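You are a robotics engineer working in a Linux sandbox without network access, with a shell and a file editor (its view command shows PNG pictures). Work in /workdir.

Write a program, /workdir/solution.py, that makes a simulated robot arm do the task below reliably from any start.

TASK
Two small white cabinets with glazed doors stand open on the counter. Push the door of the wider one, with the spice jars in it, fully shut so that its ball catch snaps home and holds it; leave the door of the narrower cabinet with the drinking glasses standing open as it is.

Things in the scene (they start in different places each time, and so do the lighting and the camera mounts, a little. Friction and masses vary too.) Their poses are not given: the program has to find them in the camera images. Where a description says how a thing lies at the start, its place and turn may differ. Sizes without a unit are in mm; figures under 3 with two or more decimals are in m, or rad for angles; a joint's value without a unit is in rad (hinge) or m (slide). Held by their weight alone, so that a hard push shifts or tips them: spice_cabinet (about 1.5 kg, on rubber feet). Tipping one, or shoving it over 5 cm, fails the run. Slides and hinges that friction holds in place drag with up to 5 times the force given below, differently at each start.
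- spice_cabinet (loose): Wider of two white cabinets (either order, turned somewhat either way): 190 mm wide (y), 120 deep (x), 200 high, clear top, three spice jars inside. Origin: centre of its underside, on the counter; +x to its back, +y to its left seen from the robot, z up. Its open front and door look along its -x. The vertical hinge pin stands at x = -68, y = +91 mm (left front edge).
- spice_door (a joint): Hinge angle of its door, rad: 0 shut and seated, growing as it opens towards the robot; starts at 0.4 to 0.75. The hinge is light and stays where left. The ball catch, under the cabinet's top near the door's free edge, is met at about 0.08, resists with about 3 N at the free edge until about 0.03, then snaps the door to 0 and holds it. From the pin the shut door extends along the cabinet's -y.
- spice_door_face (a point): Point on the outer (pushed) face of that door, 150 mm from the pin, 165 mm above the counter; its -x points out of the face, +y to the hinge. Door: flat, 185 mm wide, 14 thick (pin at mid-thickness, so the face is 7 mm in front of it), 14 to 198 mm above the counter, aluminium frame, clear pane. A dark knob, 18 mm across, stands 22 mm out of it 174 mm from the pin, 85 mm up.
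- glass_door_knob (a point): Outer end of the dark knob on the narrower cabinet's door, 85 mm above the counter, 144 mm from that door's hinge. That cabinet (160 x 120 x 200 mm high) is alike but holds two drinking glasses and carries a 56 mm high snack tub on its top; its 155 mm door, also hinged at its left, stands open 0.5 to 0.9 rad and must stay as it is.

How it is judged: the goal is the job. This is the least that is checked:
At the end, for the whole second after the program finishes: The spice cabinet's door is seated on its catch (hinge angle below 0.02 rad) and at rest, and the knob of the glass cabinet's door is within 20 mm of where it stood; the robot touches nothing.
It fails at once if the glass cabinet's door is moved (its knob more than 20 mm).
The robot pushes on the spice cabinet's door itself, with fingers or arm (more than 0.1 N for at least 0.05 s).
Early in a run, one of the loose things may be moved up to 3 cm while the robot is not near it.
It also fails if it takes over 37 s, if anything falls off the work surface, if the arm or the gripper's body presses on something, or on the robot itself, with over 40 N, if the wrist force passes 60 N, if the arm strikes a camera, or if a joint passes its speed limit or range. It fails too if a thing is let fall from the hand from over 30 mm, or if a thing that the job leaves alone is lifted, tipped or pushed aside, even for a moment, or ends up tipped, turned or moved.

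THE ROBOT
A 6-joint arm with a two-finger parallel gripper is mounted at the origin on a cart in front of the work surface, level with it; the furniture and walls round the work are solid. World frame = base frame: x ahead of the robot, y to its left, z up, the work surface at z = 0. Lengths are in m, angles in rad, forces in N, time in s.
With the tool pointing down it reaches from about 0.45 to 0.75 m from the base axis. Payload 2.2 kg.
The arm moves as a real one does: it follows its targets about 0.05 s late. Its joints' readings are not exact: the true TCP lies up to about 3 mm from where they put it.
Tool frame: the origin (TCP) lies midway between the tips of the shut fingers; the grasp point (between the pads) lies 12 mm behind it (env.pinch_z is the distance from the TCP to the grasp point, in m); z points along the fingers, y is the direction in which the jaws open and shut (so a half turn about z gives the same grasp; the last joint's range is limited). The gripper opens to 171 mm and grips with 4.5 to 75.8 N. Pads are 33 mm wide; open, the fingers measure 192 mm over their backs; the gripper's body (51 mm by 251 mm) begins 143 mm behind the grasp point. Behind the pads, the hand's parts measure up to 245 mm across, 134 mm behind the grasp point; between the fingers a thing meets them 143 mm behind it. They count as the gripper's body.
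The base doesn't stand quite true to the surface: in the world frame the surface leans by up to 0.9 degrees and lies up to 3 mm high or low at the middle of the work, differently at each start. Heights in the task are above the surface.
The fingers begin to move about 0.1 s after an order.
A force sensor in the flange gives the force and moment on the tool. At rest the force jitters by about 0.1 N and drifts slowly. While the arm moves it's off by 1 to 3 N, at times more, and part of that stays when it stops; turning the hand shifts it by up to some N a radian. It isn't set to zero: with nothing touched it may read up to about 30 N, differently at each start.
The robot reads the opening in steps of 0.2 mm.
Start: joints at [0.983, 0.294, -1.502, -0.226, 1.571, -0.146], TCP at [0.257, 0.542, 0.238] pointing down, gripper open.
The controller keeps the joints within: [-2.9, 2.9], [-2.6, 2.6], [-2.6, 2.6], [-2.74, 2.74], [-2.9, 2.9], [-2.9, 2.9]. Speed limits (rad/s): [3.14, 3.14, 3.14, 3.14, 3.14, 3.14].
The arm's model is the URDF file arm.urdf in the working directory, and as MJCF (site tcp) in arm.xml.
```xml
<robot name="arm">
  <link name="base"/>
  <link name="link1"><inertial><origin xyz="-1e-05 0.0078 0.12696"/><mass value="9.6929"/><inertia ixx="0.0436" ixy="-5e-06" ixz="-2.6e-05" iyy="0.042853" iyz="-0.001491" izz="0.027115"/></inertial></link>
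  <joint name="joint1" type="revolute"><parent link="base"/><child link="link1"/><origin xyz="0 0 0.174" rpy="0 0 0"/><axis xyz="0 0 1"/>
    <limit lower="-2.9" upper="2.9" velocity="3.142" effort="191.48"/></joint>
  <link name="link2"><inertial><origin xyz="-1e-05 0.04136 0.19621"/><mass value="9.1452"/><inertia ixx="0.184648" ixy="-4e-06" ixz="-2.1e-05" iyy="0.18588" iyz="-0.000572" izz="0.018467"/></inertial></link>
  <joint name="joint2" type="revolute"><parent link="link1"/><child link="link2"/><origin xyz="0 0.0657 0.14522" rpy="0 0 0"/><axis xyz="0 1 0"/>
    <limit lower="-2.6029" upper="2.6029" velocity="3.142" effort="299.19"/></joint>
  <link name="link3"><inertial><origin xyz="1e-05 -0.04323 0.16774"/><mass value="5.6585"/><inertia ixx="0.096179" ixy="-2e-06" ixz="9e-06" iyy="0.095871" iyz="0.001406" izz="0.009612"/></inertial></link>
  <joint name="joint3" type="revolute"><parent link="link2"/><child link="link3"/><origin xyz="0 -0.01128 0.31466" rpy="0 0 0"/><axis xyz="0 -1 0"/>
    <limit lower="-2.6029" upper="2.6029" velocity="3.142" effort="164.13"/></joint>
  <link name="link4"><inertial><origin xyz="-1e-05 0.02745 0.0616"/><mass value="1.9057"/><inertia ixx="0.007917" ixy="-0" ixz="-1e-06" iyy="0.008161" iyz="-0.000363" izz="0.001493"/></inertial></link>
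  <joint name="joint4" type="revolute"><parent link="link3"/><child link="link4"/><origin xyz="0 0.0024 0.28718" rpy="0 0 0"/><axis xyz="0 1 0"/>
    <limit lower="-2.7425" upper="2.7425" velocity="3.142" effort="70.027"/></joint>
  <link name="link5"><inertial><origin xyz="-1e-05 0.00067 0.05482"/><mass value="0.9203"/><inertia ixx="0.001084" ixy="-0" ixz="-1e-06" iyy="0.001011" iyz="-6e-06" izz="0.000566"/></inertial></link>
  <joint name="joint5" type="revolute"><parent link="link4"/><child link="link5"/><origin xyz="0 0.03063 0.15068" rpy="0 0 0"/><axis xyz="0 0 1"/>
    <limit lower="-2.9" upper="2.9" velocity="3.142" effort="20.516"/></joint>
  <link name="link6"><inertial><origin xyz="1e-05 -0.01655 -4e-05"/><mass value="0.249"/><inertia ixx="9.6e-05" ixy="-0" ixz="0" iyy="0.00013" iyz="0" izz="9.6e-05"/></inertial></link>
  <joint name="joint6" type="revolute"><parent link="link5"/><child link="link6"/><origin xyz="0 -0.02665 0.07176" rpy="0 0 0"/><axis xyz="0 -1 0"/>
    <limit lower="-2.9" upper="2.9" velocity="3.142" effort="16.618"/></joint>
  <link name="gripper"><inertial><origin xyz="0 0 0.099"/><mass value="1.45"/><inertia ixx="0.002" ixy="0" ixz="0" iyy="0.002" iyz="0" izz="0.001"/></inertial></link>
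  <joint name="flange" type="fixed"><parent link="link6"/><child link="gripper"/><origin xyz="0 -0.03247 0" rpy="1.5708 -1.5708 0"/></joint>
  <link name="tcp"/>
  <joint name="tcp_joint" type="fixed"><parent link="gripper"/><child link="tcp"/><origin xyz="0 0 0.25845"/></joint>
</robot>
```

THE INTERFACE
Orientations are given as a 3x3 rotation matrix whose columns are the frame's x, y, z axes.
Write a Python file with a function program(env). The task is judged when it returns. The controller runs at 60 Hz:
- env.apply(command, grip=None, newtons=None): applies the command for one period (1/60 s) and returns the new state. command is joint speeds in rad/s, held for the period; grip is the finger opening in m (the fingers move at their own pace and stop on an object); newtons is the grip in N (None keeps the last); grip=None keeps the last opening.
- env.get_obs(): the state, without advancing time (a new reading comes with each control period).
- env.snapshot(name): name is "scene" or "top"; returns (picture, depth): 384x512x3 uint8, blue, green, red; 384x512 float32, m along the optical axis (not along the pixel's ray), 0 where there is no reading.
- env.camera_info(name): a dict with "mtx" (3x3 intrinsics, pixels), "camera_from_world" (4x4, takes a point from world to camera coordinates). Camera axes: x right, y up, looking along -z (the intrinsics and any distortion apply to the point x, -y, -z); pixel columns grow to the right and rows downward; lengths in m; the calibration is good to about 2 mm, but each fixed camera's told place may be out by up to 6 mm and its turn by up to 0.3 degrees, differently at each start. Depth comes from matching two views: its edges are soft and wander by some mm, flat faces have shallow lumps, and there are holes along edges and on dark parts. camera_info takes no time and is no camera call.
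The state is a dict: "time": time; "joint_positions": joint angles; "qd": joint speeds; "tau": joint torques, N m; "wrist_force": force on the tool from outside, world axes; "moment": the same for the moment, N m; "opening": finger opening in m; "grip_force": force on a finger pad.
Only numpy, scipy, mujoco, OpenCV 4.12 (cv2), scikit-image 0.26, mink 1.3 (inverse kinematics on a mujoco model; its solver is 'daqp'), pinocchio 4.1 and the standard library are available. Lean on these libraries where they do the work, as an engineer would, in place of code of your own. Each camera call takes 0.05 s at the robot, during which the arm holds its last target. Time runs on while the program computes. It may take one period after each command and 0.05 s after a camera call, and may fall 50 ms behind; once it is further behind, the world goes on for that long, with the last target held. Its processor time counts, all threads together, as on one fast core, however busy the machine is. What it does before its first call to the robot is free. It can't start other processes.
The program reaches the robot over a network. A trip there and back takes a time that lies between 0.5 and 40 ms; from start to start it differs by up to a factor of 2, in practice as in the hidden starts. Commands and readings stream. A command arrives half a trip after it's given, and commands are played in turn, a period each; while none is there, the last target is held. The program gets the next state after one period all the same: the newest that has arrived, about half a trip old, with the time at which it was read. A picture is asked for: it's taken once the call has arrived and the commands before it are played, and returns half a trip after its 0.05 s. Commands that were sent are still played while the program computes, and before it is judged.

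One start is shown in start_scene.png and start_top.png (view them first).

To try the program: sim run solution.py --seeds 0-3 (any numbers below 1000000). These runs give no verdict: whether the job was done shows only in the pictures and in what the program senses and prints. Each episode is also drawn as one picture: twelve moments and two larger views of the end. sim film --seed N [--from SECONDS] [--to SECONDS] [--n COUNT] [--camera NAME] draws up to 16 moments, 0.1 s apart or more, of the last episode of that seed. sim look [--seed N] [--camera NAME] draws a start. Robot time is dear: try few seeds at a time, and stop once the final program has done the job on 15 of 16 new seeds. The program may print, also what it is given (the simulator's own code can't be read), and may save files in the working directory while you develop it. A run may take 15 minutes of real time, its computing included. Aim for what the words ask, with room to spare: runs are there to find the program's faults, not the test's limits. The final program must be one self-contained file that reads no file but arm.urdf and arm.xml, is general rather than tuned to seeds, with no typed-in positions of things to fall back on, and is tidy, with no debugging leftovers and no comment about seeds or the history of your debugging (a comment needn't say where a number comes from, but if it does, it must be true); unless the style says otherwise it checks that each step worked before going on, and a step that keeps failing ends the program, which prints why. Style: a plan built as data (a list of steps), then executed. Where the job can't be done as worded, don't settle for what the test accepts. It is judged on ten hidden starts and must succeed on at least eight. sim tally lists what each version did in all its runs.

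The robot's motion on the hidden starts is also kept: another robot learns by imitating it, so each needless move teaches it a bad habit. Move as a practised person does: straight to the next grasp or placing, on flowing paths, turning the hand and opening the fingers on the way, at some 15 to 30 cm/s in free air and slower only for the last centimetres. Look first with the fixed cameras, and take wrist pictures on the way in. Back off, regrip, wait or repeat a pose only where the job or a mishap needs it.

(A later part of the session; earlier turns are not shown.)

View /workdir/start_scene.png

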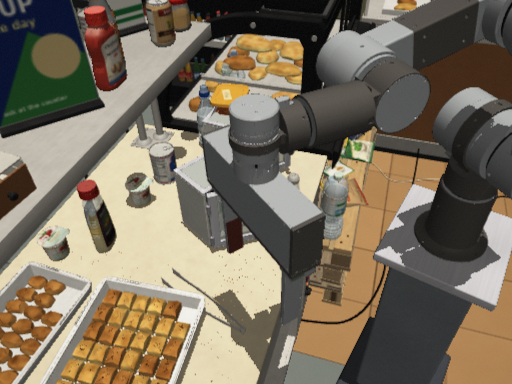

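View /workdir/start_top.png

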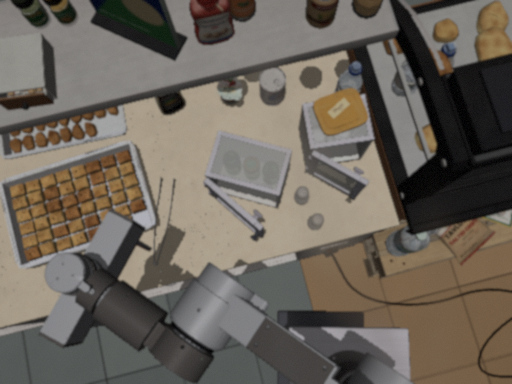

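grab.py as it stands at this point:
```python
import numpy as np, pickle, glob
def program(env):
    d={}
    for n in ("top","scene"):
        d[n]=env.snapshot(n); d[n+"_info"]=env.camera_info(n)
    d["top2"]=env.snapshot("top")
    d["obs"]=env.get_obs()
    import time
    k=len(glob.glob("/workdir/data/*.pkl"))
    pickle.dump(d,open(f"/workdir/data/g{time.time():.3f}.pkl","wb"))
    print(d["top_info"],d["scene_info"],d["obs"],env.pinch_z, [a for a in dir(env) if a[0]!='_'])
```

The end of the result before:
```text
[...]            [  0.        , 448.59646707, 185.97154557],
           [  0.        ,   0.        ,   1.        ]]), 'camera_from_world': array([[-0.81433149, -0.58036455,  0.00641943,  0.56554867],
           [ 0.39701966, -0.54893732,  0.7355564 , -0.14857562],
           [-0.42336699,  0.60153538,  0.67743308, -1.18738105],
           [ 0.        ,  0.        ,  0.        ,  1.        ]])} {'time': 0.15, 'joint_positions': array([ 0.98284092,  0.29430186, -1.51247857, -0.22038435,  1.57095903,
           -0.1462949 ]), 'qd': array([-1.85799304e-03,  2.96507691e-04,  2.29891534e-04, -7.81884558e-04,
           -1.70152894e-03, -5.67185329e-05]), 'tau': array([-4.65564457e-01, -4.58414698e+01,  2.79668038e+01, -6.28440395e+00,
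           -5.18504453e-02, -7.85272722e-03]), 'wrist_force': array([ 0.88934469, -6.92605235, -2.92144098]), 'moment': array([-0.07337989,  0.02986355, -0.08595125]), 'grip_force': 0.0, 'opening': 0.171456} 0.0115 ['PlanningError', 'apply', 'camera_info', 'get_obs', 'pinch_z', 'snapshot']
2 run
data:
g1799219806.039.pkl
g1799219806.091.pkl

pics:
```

```bash
cd /workdir; sed -i '/print/d' grab.py; sim run grab.py --seeds 2-11 | tail -3; cat > v.py <<'E'
import pickle,glob,cv2,numpy as np
fs=sorted(glob.glob('data/g*.pkl'))
D=[pickle.load(open(f,'rb')) for f in fs]
for n in ('top','scene'):
    ims=[d[n][0] for d in D]
    cv2.imwrite(f'm_{n}.png',np.vstack([np.hstack(ims[i:i+3]) for i in range(0,12,3)]))
E
python v.py
```

View /workdir/m_top.png

View /workdir/m_scene.png

```text
seed 11: ran (1.45 s)
  peaks (forces smoothed over 0.04 s; joint_speed as a share of its limit): {'wrist_N': 0.12, 'joint_speed': 0.0}
10 run
```

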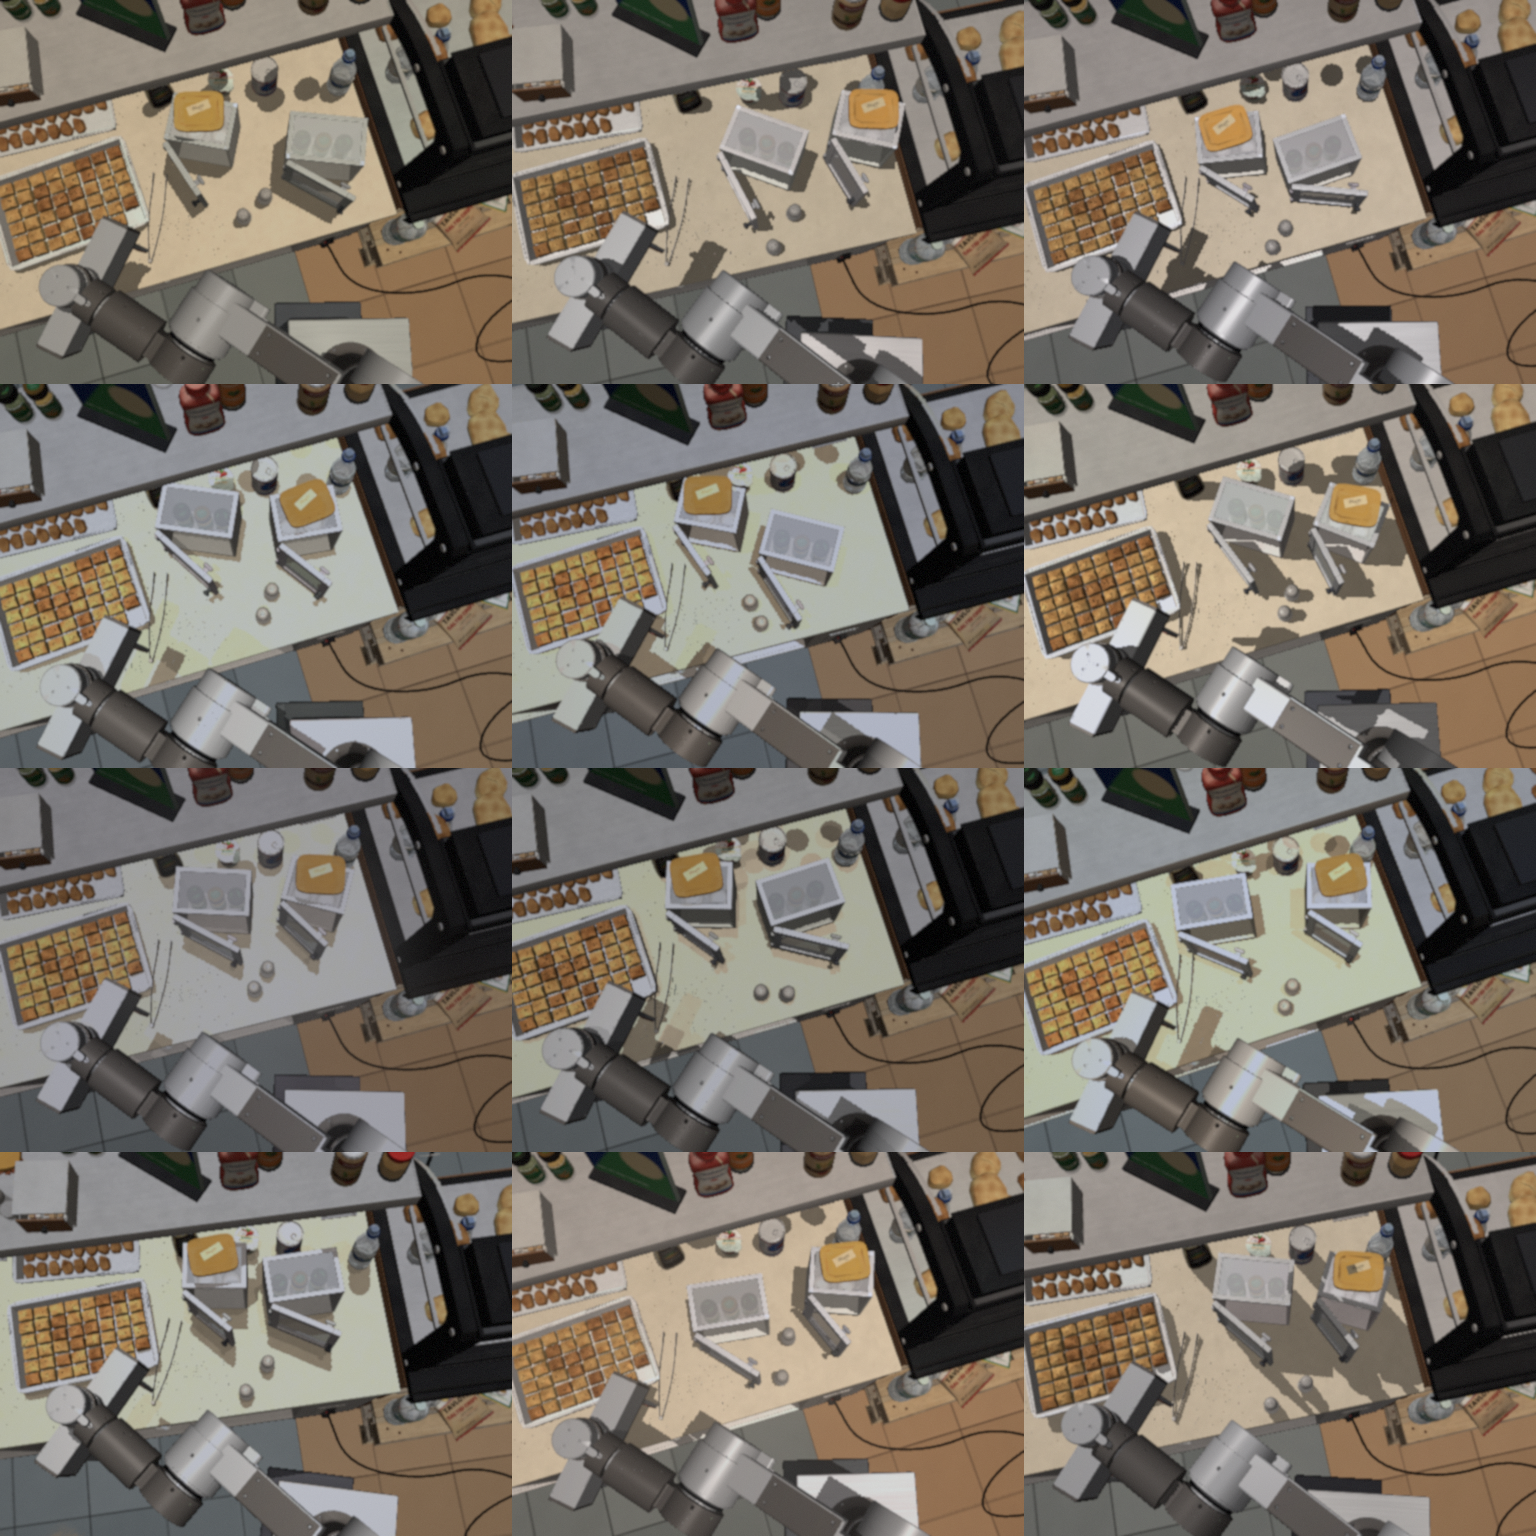

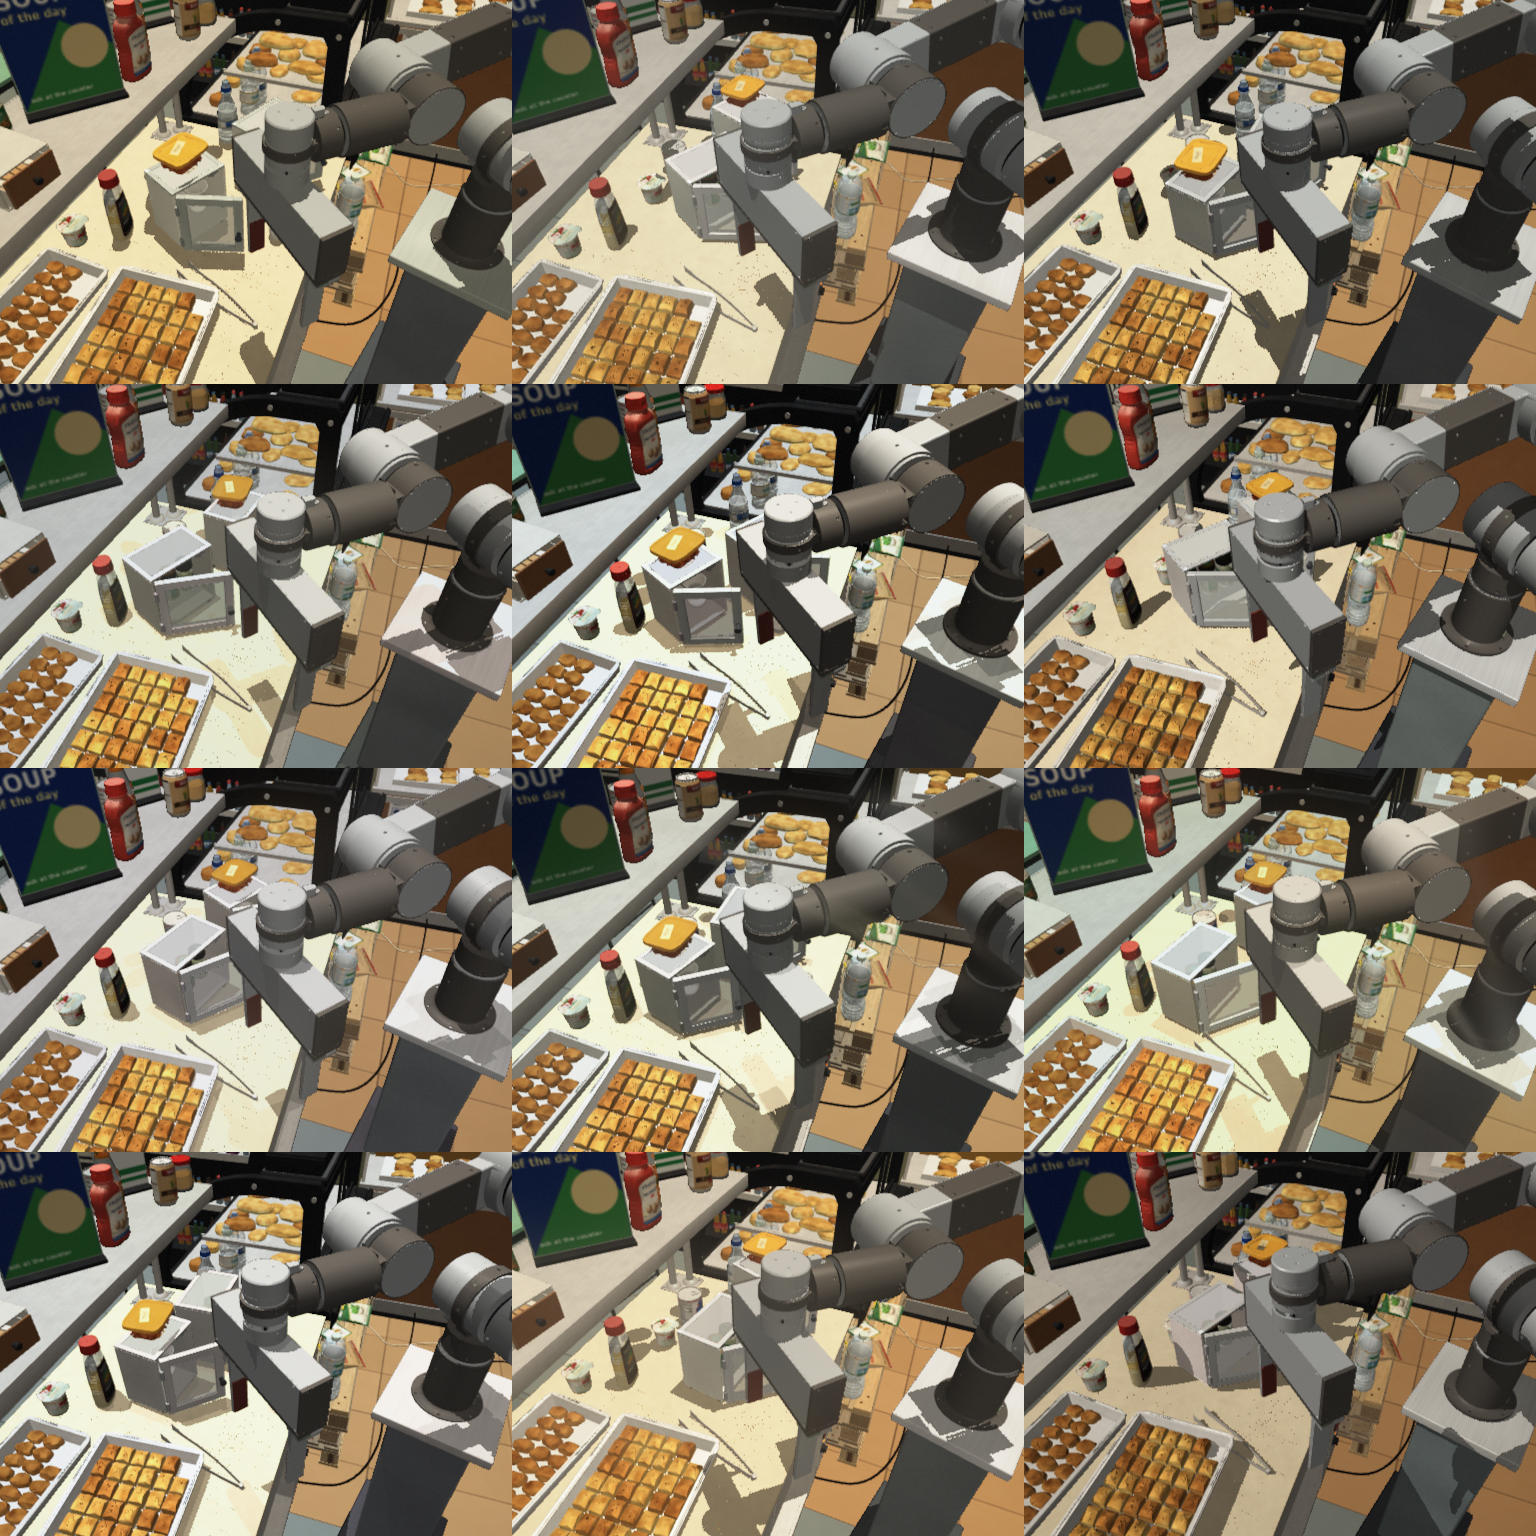

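```bash
cd /workdir; cat > v2.py <<'E'
import pickle,glob,cv2,numpy as np
fs=sorted(glob.glob('data/g*.pkl'))
D=[pickle.load(open(f,'rb')) for f in fs]
def cloud(dep,info):
    K=info['mtx'];T=np.linalg.inv(info['camera_from_world'])
    v,u=np.indices(dep.shape)
    p=np.stack([(u-K[0,2])/K[0,0]*dep,-(v-K[1,2])/K[1,1]*dep,-dep],-1)
    return p@T[:3,:3].T+T[:3,3]
if __name__=="__main__":
  ims=[]
  for d in D[:6]:
    P=cloud(d['top'][1],d['top_info'])
    z=P[...,2]
    im=cv2.applyColorMap(np.clip((z+0.02)/0.3*255,0,255).astype(np.uint8),cv2.COLORMAP_TURBO); im[d['top'][1]==0]=0
    c=lambda a:cv2.resize(a[50:260,140:400],None,fx=3,fy=3,interpolation=cv2.INTER_NEAREST)
    ims.append(np.hstack([c(d['top'][0]),c(im)]))
  cv2.imwrite('a.png',np.vstack(ims[:3]));cv2.imwrite('b.png',np.vstack(ims[3:]))
  for d in D: print(np.linalg.inv(d['top_info']['camera_from_world'])[:3,3],np.linalg.inv(d['scene_info']['camera_from_world'])[:3,3], np.nanstd((d['top'][1]-d['top2'][1])[(d['top'][1]>0)&(d['top2'][1]>0)]))
E
python v2.py
```

View /workdir/a.png

View /workdir/b.png

```text
[0.25785748 0.23028668 1.40579009] [0.01683359 0.96091741 0.91002645] 0.007494362
[0.24100528 0.22805109 1.41010963] [-0.01037213  0.93420841  0.91078787] 0.007693179
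[0.22073993 0.21503475 1.42033447] [-0.01928874  0.94922828  0.90815475] 0.0076980675
[0.25495585 0.23104907 1.40463107] [0.00896511 0.9664334  0.93177267] 0.007198244
[0.2174244  0.20910559 1.42850459] [-0.00345496  0.95774916  0.9120435 ] 0.0073027434
[0.22291024 0.20671563 1.43024561] [-0.01768567  0.93198241  0.91606778] 0.0076358425
[0.24012663 0.20506221 1.43551879] [0.01709305 0.96722722 0.93690814] 0.007816168
[0.23189865 0.22101294 1.39915381] [-0.03088139  0.93746277  0.90543691] 0.0076143946
[0.22331899 0.23575197 1.42253181] [-0.02065936  0.96240065  0.92379783] 0.008504034
[0.22902432 0.23038291 1.42876734] [-0.00497241  0.97879805  0.90301312] 0.0077503803
[0.24427311 0.21563603 1.43731832] [-0.01453146  0.95778338  0.91187018] 0.0077709425
[0.20977953 0.23292609 1.39650954] [-0.02865589  0.97004098  0.91367498] 0.0074744197
```

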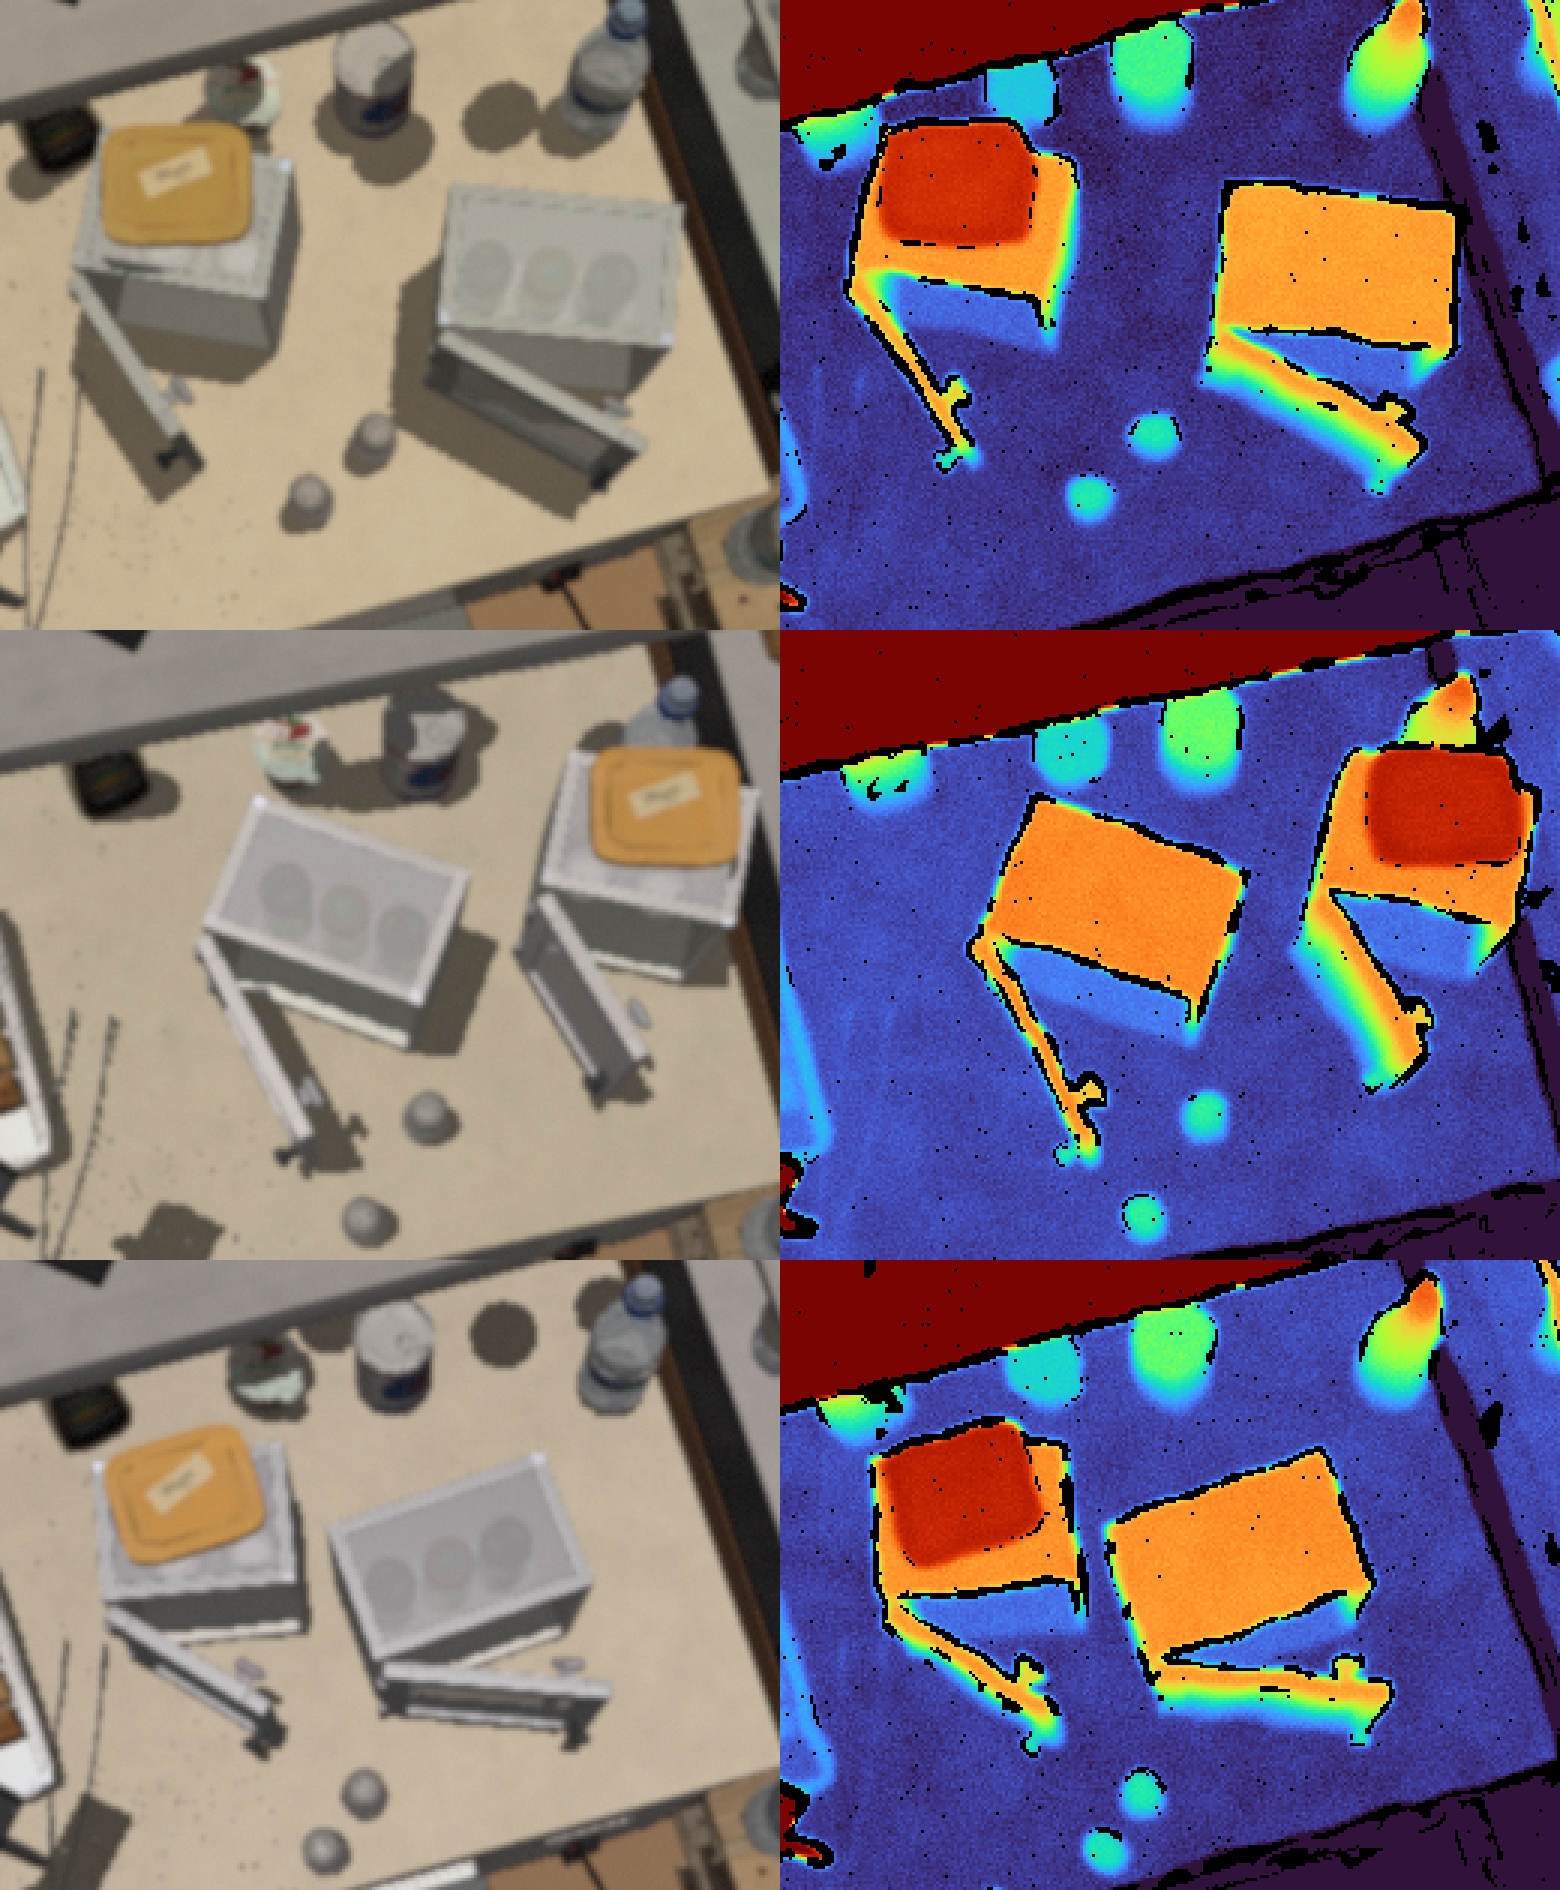

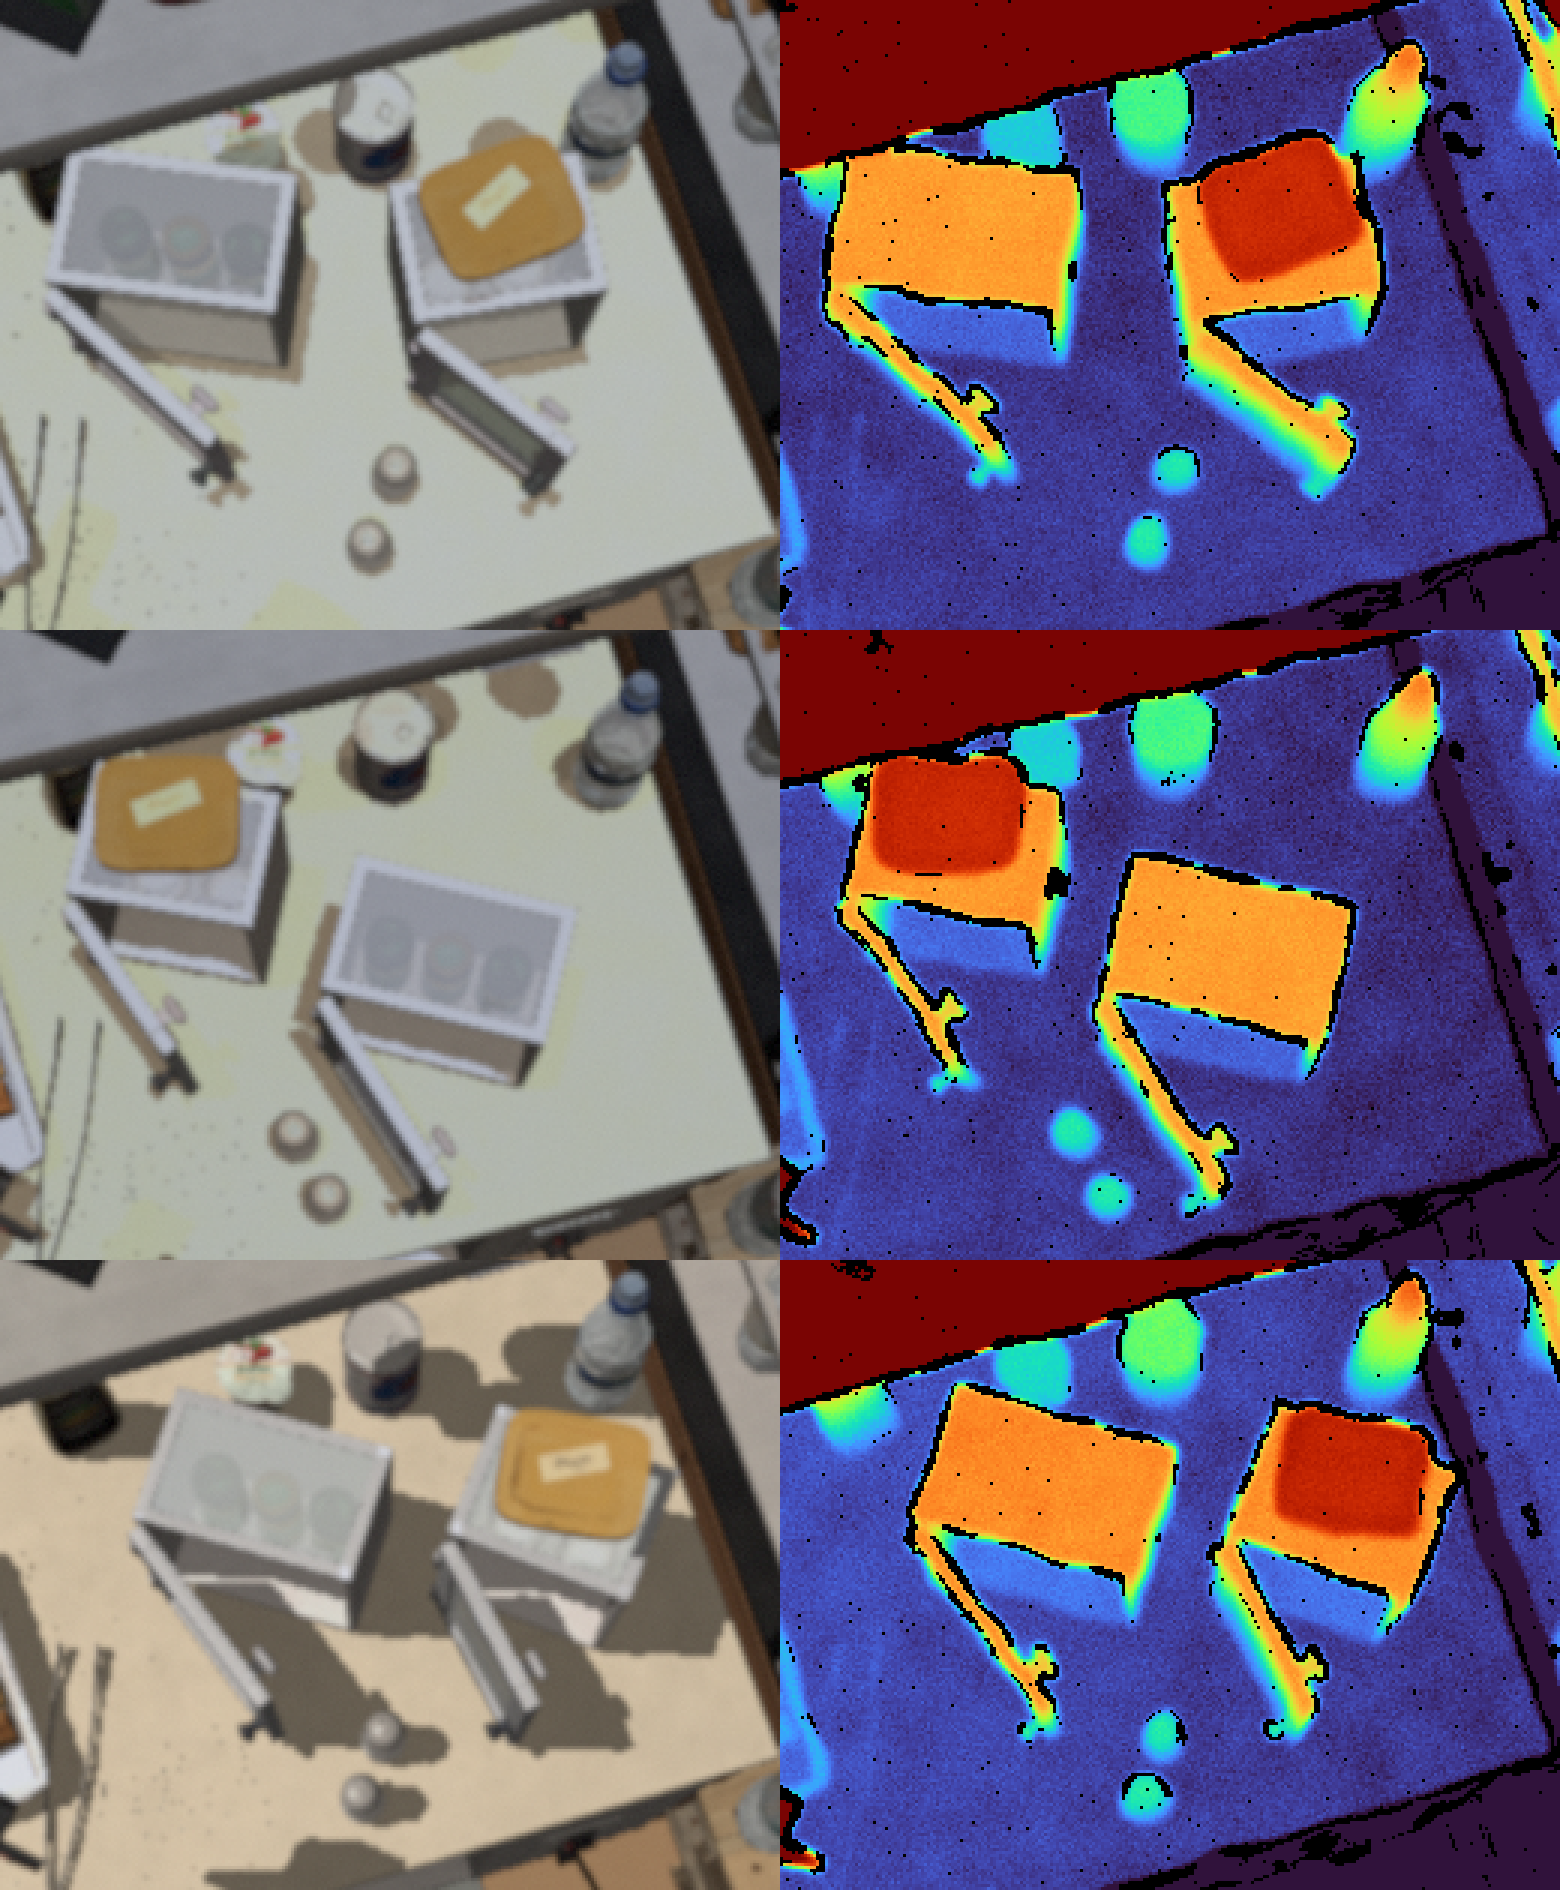

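```bash
cd /workdir; cat > perc.py <<'E'
import cv2, numpy as np
from dataclasses import dataclass
from scipy.optimize import least_squares
from scipy.special import expit

CABINET_HALF = np.array([0.060, 0.095])
CABINET_HEIGHT = 0.200
HINGE = np.array([-0.068, 0.091])
DOOR_WIDTH = 0.185
DOOR_HALF_THICKNESS = 0.007
WORK_AREA = np.array([[0.25, -0.45], [0.90, 0.60]])
CELL = 0.005


class StepFailed(Exception):
    pass


def turn(angle):
    c, s = np.cos(angle), np.sin(angle)
    return np.array([[c, -s], [s, c]])


def box_distance(points, half):
    """Signed distance from points to a box centred on the origin."""
    excess = np.abs(points) - half
    return np.linalg.norm(np.maximum(excess, 0), axis=-1) + np.minimum(excess.max(axis=-1), 0)


@dataclass
class Cabinet:
    """Pose of the spice cabinet on the counter and the angle of its door."""
    x: float
    y: float
    yaw: float
    door: float

    @property
    def centre(self):
        return np.array([self.x, self.y])

    @property
    def pin(self):
        return self.centre + turn(self.yaw) @ HINGE

    def body_distance(self, xy):
        return box_distance((xy - self.centre) @ turn(self.yaw), CABINET_HALF)

    def door_distance(self, xy):
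        local = (xy - self.pin) @ turn(self.yaw - self.door) + [0, DOOR_WIDTH / 2]
        return box_distance(local, [DOOR_HALF_THICKNESS, DOOR_WIDTH / 2])


class View:
    """One depth picture from the top camera, as points in the world."""

    def __init__(self, depth, info, counter=None):
        mtx, pose = info["mtx"], np.linalg.inv(info["camera_from_world"])
        rows, cols = np.nonzero(depth)
        rays = np.stack([(cols - mtx[0, 2]) / mtx[0, 0], (mtx[1, 2] - rows) / mtx[1, 1], -np.ones(len(rows))], 1)
        eye = pose[:3, 3]
        self.points = eye + (rays * depth[rows, cols, None]) @ pose[:3, :3].T
        x, y, z = self.points.T
        self.counter = self.fit_counter() if counter is None else counter
        height = z - self.counter_z(self.points[:, :2])
        # Rays that reach the level of the cabinet tops either stop there or pass through.
        reach = (height < CABINET_HEIGHT + 0.02) & (height > -0.05)
        height, points = height[reach], self.points[reach, :2]
        eye_height = eye[2] - self.counter_z(eye[:2])
        self.xy = eye[:2] + (points - eye[:2]) * ((eye_height - CABINET_HEIGHT) / (eye_height - height))[:, None]
        self.solid = height > CABINET_HEIGHT - 0.015

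    def counter_z(self, xy):
        return xy @ self.counter[:2] + self.counter[2]

    def fit_counter(self):
        points = self.points[::7]
        points = points[np.all((points[:, :2] > WORK_AREA[0]) & (points[:, :2] < WORK_AREA[1]), 1)]
        basis = np.c_[points[:, :2], np.ones(len(points))]
        plane = np.zeros(3)
        for tolerance in (0.03, 0.012, 0.006):
            flat = np.abs(basis @ plane - points[:, 2]) < tolerance
            plane = np.linalg.lstsq(basis[flat], points[flat, 2], rcond=None)[0]
        return plane


def match_top(view, area, yaws):
    """Coarse pose of the bare 190 x 120 mm top within area, and the share of a perfect match."""
    half = 25
    corner = area[0] - half * CELL
    shape = np.ceil((area[1] - area[0]) / CELL).astype(int) + 2 * half + 1
    cells = np.rint((view.xy - corner) / CELL).astype(int)
    keep = np.all((cells >= 0) & (cells < shape), 1)
    grid = np.zeros(shape, np.float32)
    grid[tuple(cells[keep].T)] = np.where(view.solid[keep], 1, -1)
    offsets = (np.indices((2 * half + 1,) * 2).transpose(1, 2, 0) - half) * CELL
    best = (-np.inf, None)
    for yaw in yaws:
        distance = box_distance(offsets @ turn(yaw), CABINET_HALF)
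        template = np.select([distance < 0, distance < 0.015], [1, -1]).astype(np.float32)
        _, score, _, (col, row) = cv2.minMaxLoc(cv2.matchTemplate(grid, template, cv2.TM_CCORR))
        score /= np.abs(template).sum()
        if score > best[0]:
            best = (score, Cabinet(*(area[0] + CELL * np.array([row, col])), yaw, 0.0))
    return best


def match_door(view, cabinet):
    """Coarse door angle: the direction from the pin in which the door's top edge is seen."""
    local = (view.xy - cabinet.pin) @ turn(cabinet.yaw)
    radius = np.hypot(*local.T)
    ring = (radius > 0.08) & (radius < DOOR_WIDTH) & (local[:, 0] < 0.005)
    bearing = np.arctan2(-local[ring, 0], -local[ring, 1])
    angles = np.arange(0, 0.95, 0.02)
    on_door = np.abs(bearing - angles[:, None]) * radius[ring] < DOOR_HALF_THICKNESS
    return angles[np.argmax(on_door @ np.where(view.solid[ring], 1.0, -0.5))]


def refine(view, cabinet):
    """Fit the outline of top and door to the picture."""
    def outline(model, xy):
        return np.minimum(model.body_distance(xy), model.door_distance(xy))
    near = np.flatnonzero(np.abs(view.xy - cabinet.centre).max(1) < 0.27)
    near = near[np.abs(outline(cabinet, view.xy[near])) < 0.012]
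    xy, solid = view.xy[near], view.solid[near]
    fit = least_squares(lambda p: expit(-(outline(Cabinet(*p[:4]), xy) - p[4]) / 0.002) - solid,
                        [cabinet.x, cabinet.y, cabinet.yaw, cabinet.door, 0], x_scale=[1, 1, 10, 10, 1], ftol=1e-3, max_nfev=12)
    print("   grow",round(fit.x[4]*1000,1),"rms",np.sqrt(np.mean(fit.fun**2)).round(3),len(xy),fit.nfev,end=' ')
    return Cabinet(*fit.x[:4])
E
cat > t1.py <<'E'
from perc import *
from v2 import D
import time
cv2.setNumThreads(1)
ims=[]
for d in D:
  for k in ('top2','top'):
    t=time.time()
    v=View(d[k][1],d['top_info']); t1=time.time()
    s,c=match_top(v,WORK_AREA,np.arange(-0.8,0.81,0.08)); t2=time.time()
    c.door=match_door(v,c); c=refine(v,c)
    print(round(s,2),np.round([c.x,c.y,c.yaw,c.door],4),v.counter.round(4),np.round([t1-t,t2-t1,time.time()-t2],3))
  im=cv2.resize(d['top'][0],None,fx=4,fy=4,interpolation=cv2.INTER_CUBIC)
  def pr(xy):
    P=np.c_[xy,v.counter_z(xy)+.2,np.ones(len(xy))]@d['top_info']['camera_from_world'].T
    K=d['top_info']['mtx']; return np.c_[K[0,0]*P[:,0]/-P[:,2]+K[0,2],K[1,1]*-P[:,1]/-P[:,2]+K[1,2]]*4+1.5
  sq=np.array([[1,1],[1,-1],[-1,-1],[-1,1]])
  a=pr((sq*CABINET_HALF)@turn(c.yaw).T+c.centre); b=pr((sq*[.007,.0925]-[0,.0925])@turn(c.yaw-c.door).T+c.pin)
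  cv2.polylines(im,[np.rint(a).astype(np.int32),np.rint(b).astype(np.int32)],True,(0,0,255),1)
  u,w=a.mean(0).astype(int); ims.append(im[w-160:w+340,u-250:u+250])
cv2.imwrite('a.png',np.vstack([np.hstack(ims[i:i+4]) for i in range(0,12,4)]))
E
python t1.py
```

View /workdir/a.png

```text
   grow -1.9 rms 0.225 2865 4 0.84 [ 0.5884  0.0725 -0.1209  0.409 ] [-0.0086  0.0018 -0.0018] [0.026 0.021 0.026]
   grow -2.1 rms 0.231 2868 4 0.84 [ 0.5884  0.0721 -0.1249  0.4111] [-0.0074  0.0029 -0.0025] [0.01  0.018 0.023]
   grow -2.9 rms 0.233 2869 5 0.86 [ 0.617   0.2732 -0.3011  0.749 ] [ 0.0041  0.0099 -0.0026] [0.012 0.019 0.026]
   grow -3.1 rms 0.229 2869 4 0.85 [ 0.6179  0.2743 -0.2971  0.74  ] [ 0.0042  0.0079 -0.002 ] [0.009 0.019 0.024]
   grow -1.7 rms 0.219 2930 5 0.88 [0.5752 0.1575 0.335  0.4568] [ 0.0189  0.0024 -0.0128] [0.014 0.018 0.026]
   grow -1.5 rms 0.213 2923 5 0.88 [0.5754 0.1574 0.3214 0.4517] [ 0.0197  0.0014 -0.013 ] [0.009 0.019 0.026]
   grow -1.8 rms 0.236 2716 5 0.84 [ 0.6632  0.3786 -0.1638  0.5983] [-0.0036 -0.0025 -0.0016] [0.013 0.018 0.024]
   grow -2.2 rms 0.226 2745 4 0.83 [ 0.6638  0.3782 -0.1673  0.6027] [-0.0043 -0.0009 -0.0015] [0.012 0.019 0.022]
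   grow -2.6 rms 0.211 2719 5 0.86 [ 0.5707  0.1623 -0.2424  0.7587] [ 0.0021  0.0143 -0.0094] [0.01  0.018 0.025]
   grow -2.8 rms 0.22 2828 5 0.86 [ 0.5711  0.1618 -0.2442  0.7665] [ 0.0033  0.0147 -0.0102] [0.009 0.018 0.025]
   grow -1.8 rms 0.225 2675 5 0.88 [ 0.6465  0.3107 -0.3119  0.6501] [ 0.0108  0.0132 -0.009 ] [0.014 0.018 0.024]
   grow -2.2 rms 0.222 2816 5 0.89 [ 0.6473  0.3109 -0.3224  0.647 ] [ 0.012   0.0138 -0.0097] [0.009 0.019 0.025]
   grow -1.5 rms 0.212 2792 5 0.88 [ 0.6406  0.3528 -0.0064  0.4837] [-0.0027  0.0019  0.0022] [0.014 0.018 0.025]
   grow -2.0 rms 0.223 2857 5 0.86 [0.6404 0.3534 0.002  0.4808] [-0.0022  0.002   0.002 ] [0.01  0.018 0.025]
   grow -2.1 rms 0.235 3027 4 0.84 [0.6335 0.1467 0.3172 0.5817] [ 0.0167  0.0141 -0.0101] [0.013 0.019 0.024]
   grow -2.0 rms 0.233 3067 4 0.86 [0.6334 0.147  0.3177 0.5718] [ 0.0175  0.0144 -0.0108] [0.01  0.019 0.024]
   grow -2.1 rms 0.232 2783 5 0.85 [0.641  0.4019 0.1243 0.5818] [-0.0016  0.0002 -0.0008] [0.012 0.018 0.025]
   grow -2.3 rms 0.224 2795 5 0.85 [0.6406 0.4031 0.134  0.5861] [-0.0009  0.0006 -0.0011] [0.01  0.018 0.025]
   grow -2.2 rms 0.223 2807 4 0.85 [0.6703 0.1701 0.261  0.567 ] [-0.0013 -0.0039  0.0006] [0.012 0.018 0.021]
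   grow -2.6 rms 0.236 2821 5 0.83 [0.6697 0.1699 0.2704 0.5593] [-0.0016 -0.0038  0.0009] [0.009 0.019 0.025]
   grow -2.5 rms 0.215 2732 5 0.84 [0.5846 0.325  0.1585 0.7591] [-0.0047  0.0116 -0.0011] [0.014 0.019 0.025]
   grow -2.8 rms 0.225 2835 5 0.83 [0.5856 0.3266 0.154  0.7606] [-0.0061  0.0107 -0.    ] [0.009 0.018 0.025]
   grow -2.9 rms 0.231 2922 4 0.86 [ 0.6434  0.3259 -0.0356  0.6436] [ 0.0065 -0.0053 -0.0053] [0.014 0.019 0.022]
   grow -2.2 rms 0.23 2749 4 0.87 [ 0.6422  0.3264 -0.0365  0.6338] [ 0.007  -0.005  -0.0056] [0.013 0.019 0.022]
```

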